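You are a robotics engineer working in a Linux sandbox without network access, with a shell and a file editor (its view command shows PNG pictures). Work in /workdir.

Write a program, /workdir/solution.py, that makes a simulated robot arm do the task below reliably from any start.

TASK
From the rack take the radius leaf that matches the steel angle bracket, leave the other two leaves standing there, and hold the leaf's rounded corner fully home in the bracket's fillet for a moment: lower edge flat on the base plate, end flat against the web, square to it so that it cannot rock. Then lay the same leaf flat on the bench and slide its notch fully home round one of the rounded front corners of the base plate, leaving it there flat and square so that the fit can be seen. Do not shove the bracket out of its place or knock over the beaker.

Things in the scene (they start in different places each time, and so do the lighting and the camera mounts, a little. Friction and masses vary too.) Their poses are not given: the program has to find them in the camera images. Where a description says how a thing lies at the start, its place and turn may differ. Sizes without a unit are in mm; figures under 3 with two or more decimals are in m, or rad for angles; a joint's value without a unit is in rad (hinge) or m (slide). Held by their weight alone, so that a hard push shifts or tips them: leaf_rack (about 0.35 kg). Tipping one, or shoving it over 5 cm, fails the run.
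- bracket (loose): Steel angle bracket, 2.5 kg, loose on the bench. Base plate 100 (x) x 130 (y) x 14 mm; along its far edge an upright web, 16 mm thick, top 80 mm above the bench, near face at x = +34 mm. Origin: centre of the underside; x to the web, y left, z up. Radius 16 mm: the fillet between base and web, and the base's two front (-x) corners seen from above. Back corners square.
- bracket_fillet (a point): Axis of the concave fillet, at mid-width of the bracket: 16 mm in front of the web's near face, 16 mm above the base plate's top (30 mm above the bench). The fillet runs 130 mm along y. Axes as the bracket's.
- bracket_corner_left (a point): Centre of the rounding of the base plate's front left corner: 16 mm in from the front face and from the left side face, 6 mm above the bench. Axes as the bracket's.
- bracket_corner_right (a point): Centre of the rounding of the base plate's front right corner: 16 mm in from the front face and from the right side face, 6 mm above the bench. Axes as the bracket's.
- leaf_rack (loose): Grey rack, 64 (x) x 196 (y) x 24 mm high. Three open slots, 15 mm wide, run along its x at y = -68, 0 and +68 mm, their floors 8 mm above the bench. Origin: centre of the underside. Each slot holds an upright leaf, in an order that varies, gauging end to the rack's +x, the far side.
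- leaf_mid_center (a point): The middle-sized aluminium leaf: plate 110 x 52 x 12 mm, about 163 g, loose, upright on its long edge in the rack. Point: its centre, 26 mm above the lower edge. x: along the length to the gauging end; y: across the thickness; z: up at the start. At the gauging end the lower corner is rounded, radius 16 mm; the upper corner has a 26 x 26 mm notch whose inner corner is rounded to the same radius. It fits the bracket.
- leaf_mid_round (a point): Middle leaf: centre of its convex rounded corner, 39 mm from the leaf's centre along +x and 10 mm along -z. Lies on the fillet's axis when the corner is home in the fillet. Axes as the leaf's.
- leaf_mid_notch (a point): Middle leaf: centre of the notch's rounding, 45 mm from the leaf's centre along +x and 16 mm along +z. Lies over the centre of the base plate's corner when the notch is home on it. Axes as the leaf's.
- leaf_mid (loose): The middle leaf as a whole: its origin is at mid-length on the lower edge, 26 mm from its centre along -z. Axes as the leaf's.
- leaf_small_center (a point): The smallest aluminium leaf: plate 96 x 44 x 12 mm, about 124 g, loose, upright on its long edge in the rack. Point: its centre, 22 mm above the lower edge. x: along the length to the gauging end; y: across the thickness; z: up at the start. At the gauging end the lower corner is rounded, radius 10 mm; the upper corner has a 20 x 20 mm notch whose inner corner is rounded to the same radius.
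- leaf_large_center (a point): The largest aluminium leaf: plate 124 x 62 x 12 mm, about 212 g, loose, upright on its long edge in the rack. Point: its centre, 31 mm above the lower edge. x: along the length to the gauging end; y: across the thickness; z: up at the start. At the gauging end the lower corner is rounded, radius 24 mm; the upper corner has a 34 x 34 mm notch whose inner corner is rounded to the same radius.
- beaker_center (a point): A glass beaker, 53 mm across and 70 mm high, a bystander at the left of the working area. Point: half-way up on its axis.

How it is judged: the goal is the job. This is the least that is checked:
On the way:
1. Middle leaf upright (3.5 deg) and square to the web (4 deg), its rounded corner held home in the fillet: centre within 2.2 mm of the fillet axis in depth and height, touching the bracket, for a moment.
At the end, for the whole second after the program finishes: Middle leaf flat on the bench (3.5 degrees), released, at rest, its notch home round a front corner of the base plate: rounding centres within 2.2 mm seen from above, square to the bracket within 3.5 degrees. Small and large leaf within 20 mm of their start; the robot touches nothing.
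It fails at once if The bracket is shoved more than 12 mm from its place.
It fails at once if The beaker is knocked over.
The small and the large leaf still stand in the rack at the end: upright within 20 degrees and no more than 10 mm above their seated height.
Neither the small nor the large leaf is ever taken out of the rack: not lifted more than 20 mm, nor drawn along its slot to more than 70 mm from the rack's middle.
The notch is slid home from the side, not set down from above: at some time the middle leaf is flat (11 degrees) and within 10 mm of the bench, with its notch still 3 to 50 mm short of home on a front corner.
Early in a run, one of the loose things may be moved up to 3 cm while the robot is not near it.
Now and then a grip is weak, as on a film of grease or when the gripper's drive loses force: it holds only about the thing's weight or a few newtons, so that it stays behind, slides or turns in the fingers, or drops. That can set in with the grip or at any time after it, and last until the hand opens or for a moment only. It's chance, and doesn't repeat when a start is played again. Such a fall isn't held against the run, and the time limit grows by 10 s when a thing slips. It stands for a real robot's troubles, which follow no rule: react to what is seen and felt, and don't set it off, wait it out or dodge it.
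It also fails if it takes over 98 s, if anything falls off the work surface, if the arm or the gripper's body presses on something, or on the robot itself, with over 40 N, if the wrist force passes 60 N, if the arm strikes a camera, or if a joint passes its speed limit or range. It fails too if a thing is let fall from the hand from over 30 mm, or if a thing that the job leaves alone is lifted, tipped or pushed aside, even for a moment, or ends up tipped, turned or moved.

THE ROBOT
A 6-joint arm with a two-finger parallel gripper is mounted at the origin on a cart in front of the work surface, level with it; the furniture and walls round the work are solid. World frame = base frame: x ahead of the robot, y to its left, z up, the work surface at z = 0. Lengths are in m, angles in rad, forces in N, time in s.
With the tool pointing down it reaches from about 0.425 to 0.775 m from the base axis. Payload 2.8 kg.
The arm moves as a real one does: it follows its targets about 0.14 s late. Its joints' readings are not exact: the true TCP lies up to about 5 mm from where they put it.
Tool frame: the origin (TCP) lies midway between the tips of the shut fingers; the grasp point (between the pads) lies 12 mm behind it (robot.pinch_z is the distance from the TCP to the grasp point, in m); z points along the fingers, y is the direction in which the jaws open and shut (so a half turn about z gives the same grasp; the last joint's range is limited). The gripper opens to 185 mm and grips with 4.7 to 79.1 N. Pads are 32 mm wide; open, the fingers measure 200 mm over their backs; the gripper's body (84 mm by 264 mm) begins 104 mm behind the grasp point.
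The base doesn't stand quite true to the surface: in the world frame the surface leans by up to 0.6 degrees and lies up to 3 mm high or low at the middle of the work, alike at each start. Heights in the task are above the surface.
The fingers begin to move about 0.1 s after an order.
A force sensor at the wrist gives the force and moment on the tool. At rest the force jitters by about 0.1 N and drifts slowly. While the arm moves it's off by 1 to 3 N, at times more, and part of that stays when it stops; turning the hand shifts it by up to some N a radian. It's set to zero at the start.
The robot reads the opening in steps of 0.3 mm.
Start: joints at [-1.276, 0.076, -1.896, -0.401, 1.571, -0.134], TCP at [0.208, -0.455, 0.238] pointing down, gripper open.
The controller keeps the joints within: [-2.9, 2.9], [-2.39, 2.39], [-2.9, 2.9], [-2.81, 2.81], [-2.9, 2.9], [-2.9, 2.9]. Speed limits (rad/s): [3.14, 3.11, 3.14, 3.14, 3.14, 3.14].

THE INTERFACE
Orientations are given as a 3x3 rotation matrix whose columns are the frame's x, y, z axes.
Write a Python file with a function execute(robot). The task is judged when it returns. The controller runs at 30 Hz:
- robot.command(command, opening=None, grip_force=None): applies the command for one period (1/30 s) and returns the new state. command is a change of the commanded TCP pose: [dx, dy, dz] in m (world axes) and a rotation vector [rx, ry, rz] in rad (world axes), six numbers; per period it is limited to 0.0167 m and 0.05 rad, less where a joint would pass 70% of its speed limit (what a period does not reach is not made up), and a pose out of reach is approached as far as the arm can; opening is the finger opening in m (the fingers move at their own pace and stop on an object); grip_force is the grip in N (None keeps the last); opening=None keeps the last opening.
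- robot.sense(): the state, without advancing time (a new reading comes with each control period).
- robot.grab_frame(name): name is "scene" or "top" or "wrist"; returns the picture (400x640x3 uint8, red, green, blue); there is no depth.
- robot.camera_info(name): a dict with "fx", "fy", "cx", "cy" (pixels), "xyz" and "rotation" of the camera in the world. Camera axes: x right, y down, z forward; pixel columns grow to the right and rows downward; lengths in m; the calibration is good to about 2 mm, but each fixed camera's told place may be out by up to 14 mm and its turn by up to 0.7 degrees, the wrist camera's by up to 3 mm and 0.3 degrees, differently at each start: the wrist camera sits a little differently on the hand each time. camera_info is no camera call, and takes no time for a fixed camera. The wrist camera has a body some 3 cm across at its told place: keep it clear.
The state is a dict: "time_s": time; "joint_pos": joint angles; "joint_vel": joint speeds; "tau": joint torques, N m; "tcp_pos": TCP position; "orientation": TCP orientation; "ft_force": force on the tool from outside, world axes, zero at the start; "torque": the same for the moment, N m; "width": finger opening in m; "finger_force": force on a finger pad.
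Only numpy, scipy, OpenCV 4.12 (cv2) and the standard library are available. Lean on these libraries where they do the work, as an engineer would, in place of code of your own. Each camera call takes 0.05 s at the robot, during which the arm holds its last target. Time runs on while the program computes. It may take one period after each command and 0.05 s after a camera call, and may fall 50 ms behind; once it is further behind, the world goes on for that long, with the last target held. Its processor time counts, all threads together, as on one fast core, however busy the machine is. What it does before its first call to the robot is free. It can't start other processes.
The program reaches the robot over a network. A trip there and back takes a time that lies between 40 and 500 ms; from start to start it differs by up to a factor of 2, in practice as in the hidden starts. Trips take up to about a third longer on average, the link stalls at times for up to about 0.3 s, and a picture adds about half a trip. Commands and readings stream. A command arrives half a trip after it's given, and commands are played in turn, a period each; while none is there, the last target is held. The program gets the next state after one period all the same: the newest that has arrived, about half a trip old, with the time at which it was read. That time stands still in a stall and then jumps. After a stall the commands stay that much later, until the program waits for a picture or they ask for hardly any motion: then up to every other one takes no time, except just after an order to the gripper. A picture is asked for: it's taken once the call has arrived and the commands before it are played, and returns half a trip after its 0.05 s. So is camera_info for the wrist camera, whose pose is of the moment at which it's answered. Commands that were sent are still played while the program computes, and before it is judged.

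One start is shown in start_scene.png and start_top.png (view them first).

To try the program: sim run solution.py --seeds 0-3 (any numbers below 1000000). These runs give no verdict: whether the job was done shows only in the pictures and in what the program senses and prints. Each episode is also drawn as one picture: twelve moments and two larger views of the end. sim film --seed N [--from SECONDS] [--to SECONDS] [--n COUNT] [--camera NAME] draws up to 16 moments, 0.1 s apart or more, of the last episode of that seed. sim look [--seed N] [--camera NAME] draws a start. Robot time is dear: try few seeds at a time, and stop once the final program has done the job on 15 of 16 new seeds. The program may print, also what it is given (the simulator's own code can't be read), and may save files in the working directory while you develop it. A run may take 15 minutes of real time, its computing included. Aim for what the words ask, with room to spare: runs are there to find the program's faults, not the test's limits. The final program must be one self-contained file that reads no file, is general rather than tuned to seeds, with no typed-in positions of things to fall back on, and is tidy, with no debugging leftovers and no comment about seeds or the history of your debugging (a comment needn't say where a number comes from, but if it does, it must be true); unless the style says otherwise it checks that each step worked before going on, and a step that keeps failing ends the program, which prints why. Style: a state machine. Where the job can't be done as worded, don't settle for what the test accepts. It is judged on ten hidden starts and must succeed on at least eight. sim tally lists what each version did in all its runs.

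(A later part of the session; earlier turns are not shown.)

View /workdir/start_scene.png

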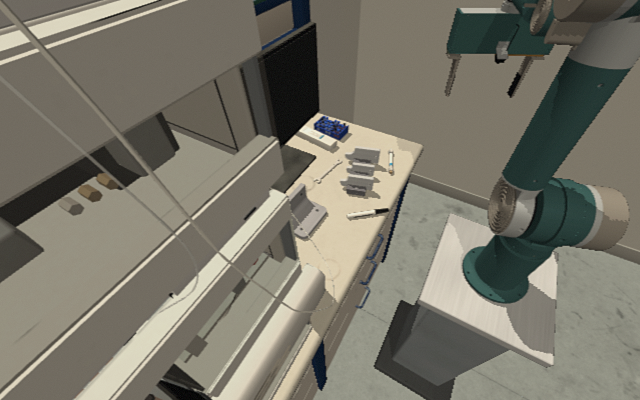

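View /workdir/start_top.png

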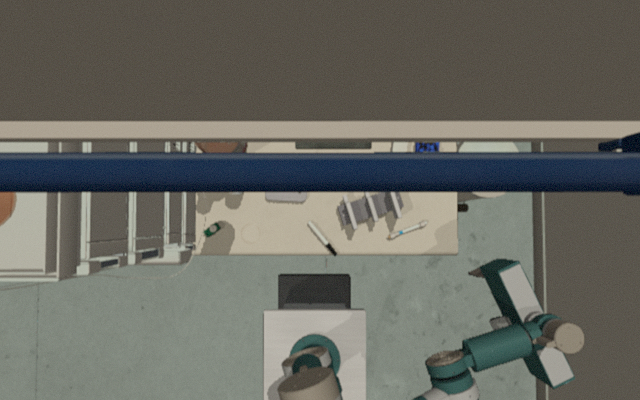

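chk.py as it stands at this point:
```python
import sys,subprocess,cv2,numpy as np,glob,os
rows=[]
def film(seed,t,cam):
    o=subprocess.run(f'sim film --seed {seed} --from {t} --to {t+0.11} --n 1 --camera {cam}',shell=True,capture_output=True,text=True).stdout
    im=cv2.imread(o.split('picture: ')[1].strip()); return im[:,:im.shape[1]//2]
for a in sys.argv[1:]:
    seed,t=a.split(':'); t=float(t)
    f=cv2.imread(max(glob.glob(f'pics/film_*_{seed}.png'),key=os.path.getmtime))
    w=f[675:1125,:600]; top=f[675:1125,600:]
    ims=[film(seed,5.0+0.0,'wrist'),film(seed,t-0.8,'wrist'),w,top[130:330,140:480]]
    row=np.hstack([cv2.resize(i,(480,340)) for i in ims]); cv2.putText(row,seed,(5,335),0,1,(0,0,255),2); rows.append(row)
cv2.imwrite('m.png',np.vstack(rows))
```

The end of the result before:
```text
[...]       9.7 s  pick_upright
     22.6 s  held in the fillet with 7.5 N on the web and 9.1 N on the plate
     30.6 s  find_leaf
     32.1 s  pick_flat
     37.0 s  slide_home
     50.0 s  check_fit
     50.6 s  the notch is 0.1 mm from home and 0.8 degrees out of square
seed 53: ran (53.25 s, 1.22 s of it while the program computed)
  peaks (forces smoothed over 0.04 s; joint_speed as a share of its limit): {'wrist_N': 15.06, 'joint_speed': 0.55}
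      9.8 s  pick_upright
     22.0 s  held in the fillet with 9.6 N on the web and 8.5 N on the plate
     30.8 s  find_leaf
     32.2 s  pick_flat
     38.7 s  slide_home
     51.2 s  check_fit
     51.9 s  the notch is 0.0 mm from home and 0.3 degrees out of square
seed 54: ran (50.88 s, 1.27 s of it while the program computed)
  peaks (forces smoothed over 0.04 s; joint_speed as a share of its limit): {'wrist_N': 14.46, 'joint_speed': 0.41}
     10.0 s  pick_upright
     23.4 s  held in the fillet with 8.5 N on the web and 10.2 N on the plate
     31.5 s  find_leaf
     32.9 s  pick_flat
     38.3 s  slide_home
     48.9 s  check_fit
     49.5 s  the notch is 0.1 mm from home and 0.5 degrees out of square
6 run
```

```bash
cd /workdir && python3 chk.py 49:21.9 50:29.8 51:22.6 52:22.5 53:21.9 54:23.3;  sim run solution.py --seeds 55-59 | grep -v "drawn\|printed\|s  survey$\|s  inspect_\|s  gauge\|s  lay_down"
```

View /workdir/m.png

```text
seed 55: ran (50.5 s, 1.32 s of it while the program computed)
  peaks (forces smoothed over 0.04 s; joint_speed as a share of its limit): {'wrist_N': 15.88, 'joint_speed': 0.52}
      9.6 s  pick_upright
     22.2 s  held in the fillet with 8.3 N on the web and 8.1 N on the plate
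     30.7 s  find_leaf
     32.1 s  pick_flat
     37.9 s  slide_home
     48.5 s  check_fit
     49.1 s  the notch is 0.2 mm from home and 0.8 degrees out of square
seed 56: ran (66.68 s, 2.72 s of it while the program computed)
  peaks (forces smoothed over 0.04 s; joint_speed as a share of its limit): {'wrist_N': 16.88, 'joint_speed': 0.52}
     10.2 s  pick_upright
     24.7 s  held in the fillet with 7.0 N on the web and 9.5 N on the plate
     32.6 s  find_leaf
     34.1 s  pick_flat
     40.6 s  slide_home
     43.4 s  the leaf has slipped out of the fingers
     43.4 s  find_leaf
     44.9 s  search_for_leaf
     48.1 s  pick_askew
     57.9 s  put_down
     60.0 s  the leaf has slipped out of the fingers
     60.0 s  find_leaf
     61.4 s  search_for_leaf
     64.7 s  pick_askew
    Giving up: there is no room for the fingers beside the fallen leaf.
seed 57: ran (55.23 s, 1.26 s of it while the program computed)
  peaks (forces smoothed over 0.04 s; joint_speed as a share of its limit): {'wrist_N': 15.02, 'joint_speed': 0.39}
     10.2 s  pick_upright
     23.4 s  held in the fillet with 7.1 N on the web and 9.9 N on the plate
     31.5 s  find_leaf
     32.9 s  pick_flat
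     39.0 s  slide_home
     53.2 s  check_fit
     53.8 s  the notch is 0.0 mm from home and 0.3 degrees out of square
seed 58: ran (57.52 s, 1.28 s of it while the program computed)
  peaks (forces smoothed over 0.04 s; joint_speed as a share of its limit): {'wrist_N': 21.7, 'joint_speed': 0.41}
     10.2 s  pick_upright
     24.4 s  held in the fillet with 7.8 N on the web and 8.3 N on the plate
     33.4 s  find_leaf
     34.9 s  pick_flat
     41.7 s  slide_home
     55.5 s  check_fit
     56.1 s  the notch is 0.3 mm from home and 0.2 degrees out of square
seed 59: ran (57.58 s, 1.18 s of it while the program computed)
  peaks (forces smoothed over 0.04 s; joint_speed as a share of its limit): {'wrist_N': 16.64, 'joint_speed': 0.35}
     10.6 s  pick_upright
     25.4 s  held in the fillet with 8.8 N on the web and 7.6 N on the plate
     33.7 s  find_leaf
     35.4 s  pick_flat
     41.6 s  slide_home
     55.4 s  check_fit
     56.1 s  the notch is 0.2 mm from home and 0.2 degrees out of square
5 run
```

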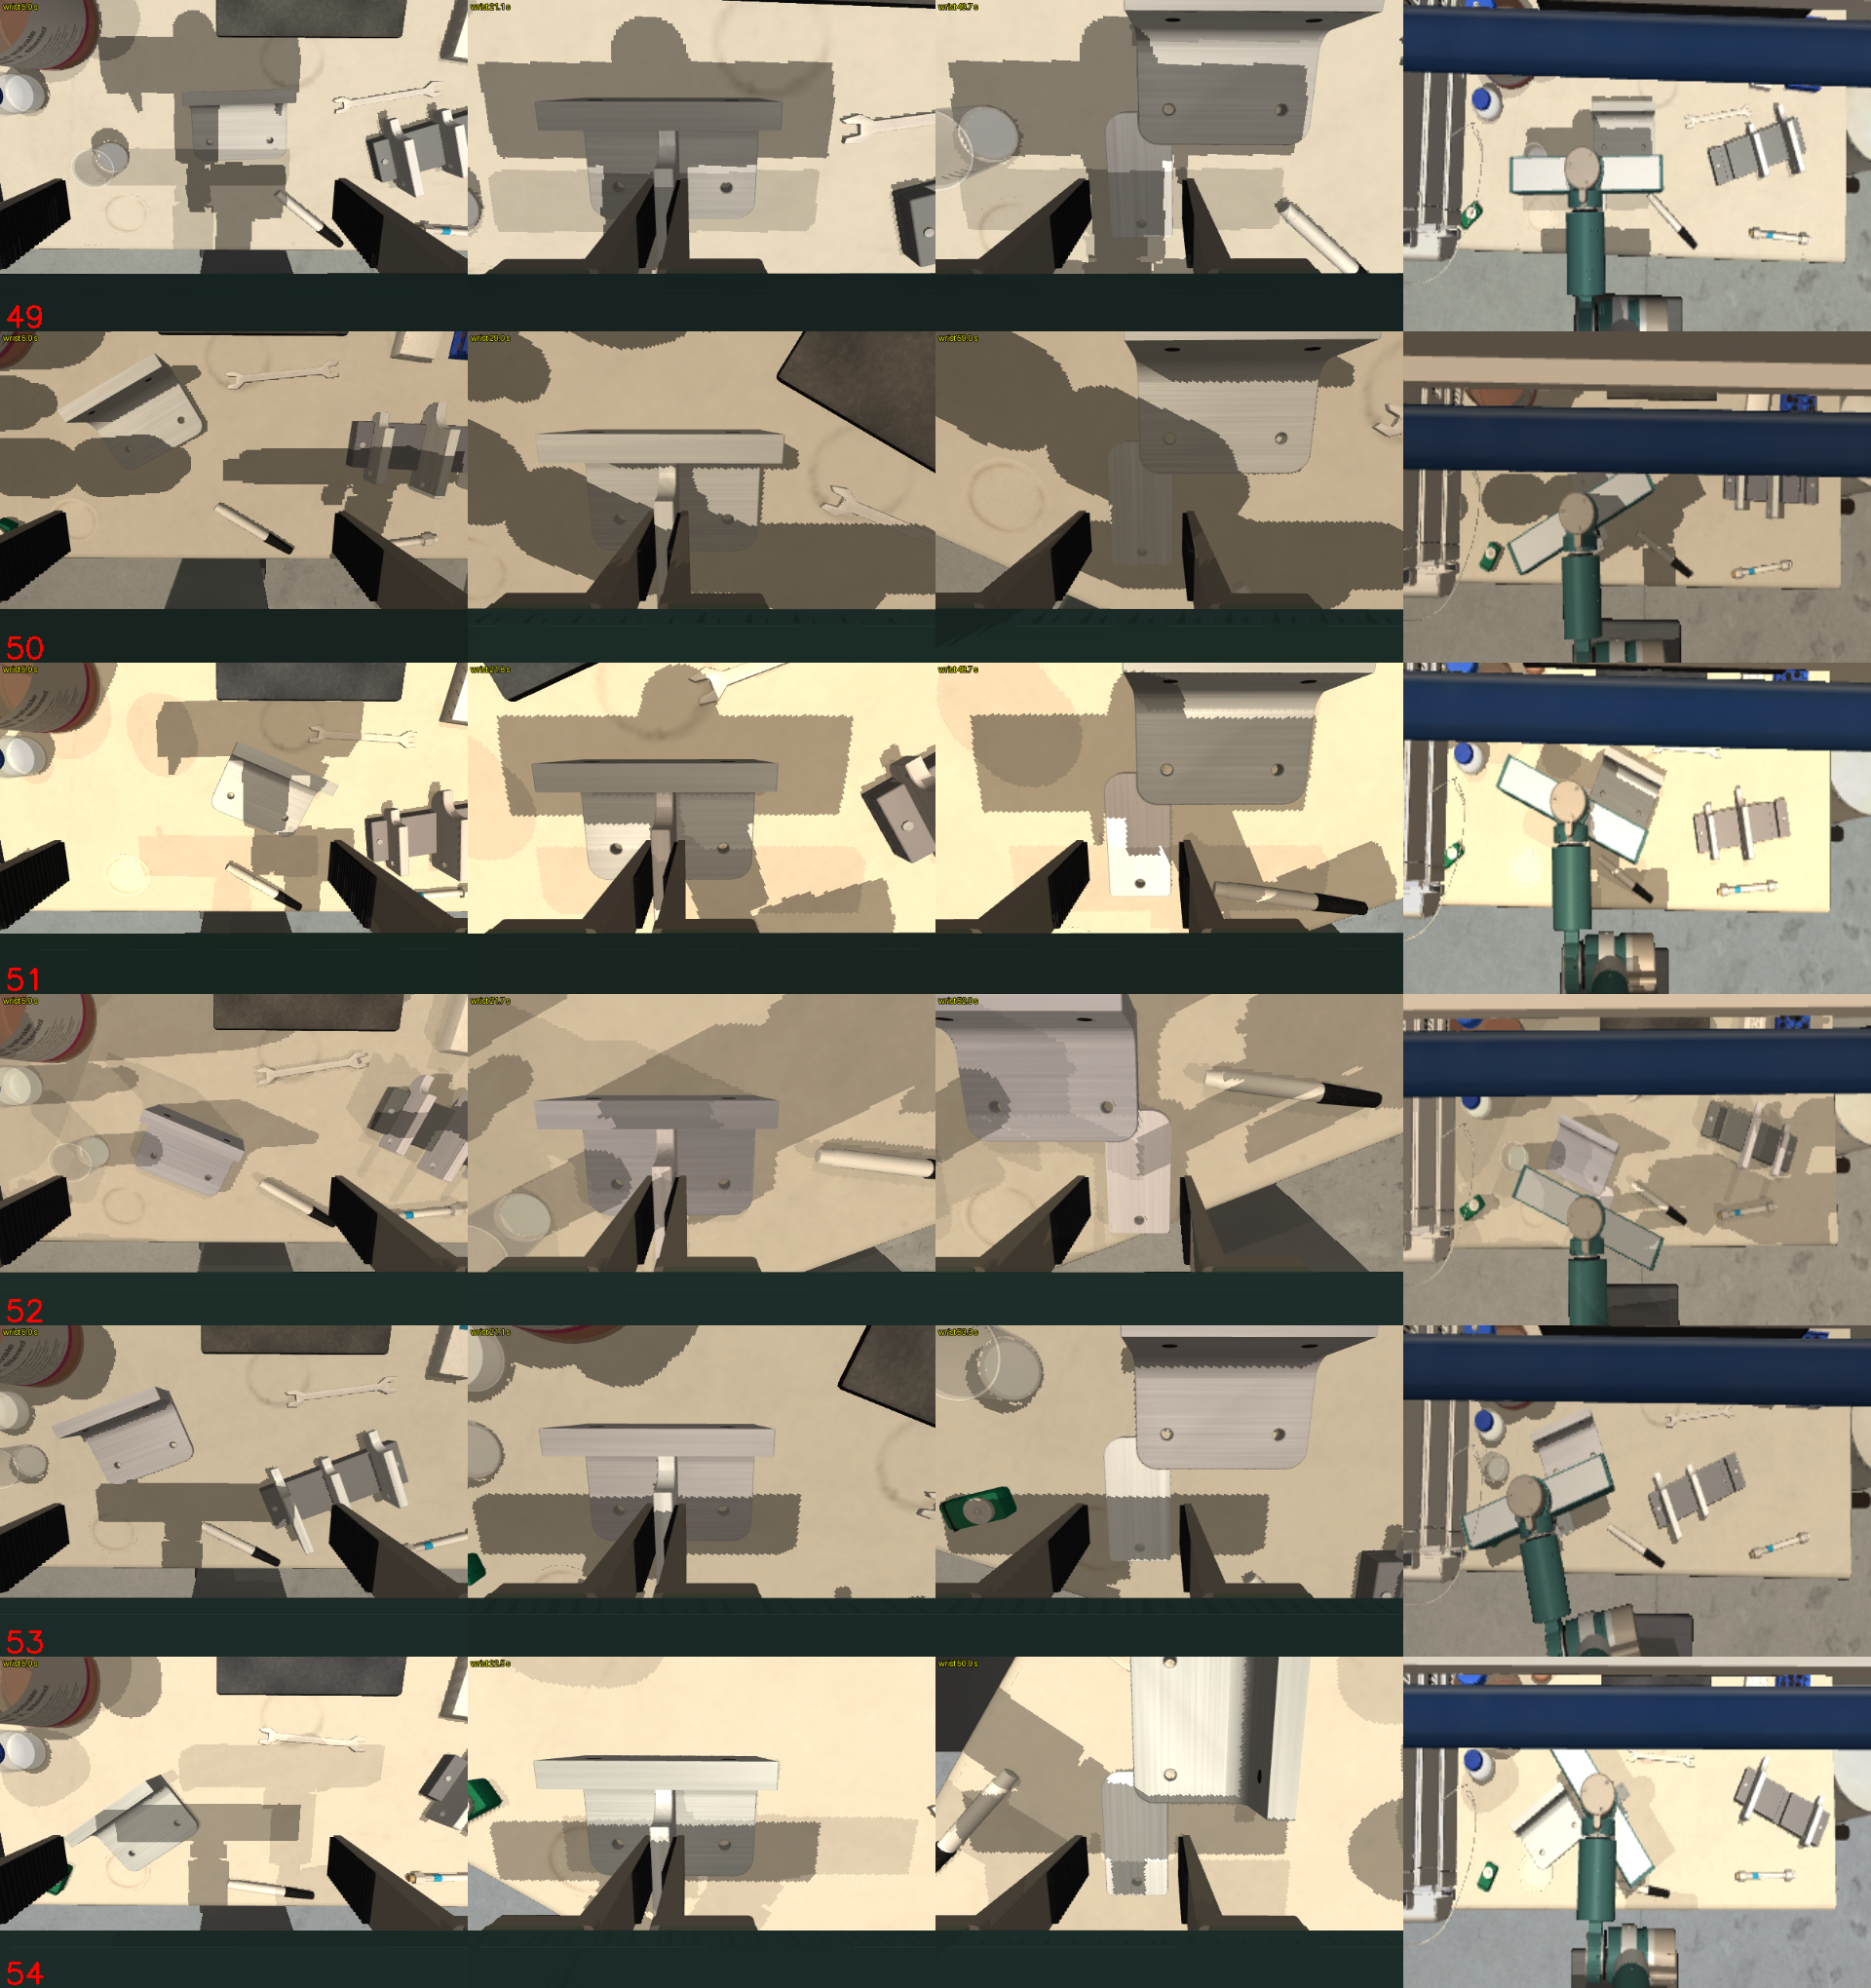

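```bash
cd /workdir && sim film --seed 56 --from 40.5 --to 44.5 --n 8 --camera wrist; sim film --seed 56 --from 47 --to 65 --n 16 --camera wrist; python3 - <<'E'
import cv2,glob,os,numpy as np
f=sorted(glob.glob('pics/part_*_56.png'),key=os.path.getmtime)[-2:]
cv2.imwrite('m2.png',np.vstack([cv2.imread(x) for x in f]))
E
python3 chk.py 55:22.1 57:23.3 58:24.3 59:25.3
```

View /workdir/m2.png

View /workdir/m.png

```text
picture: /workdir/pics/part_67_56.png
picture: /workdir/pics/part_68_56.png
```

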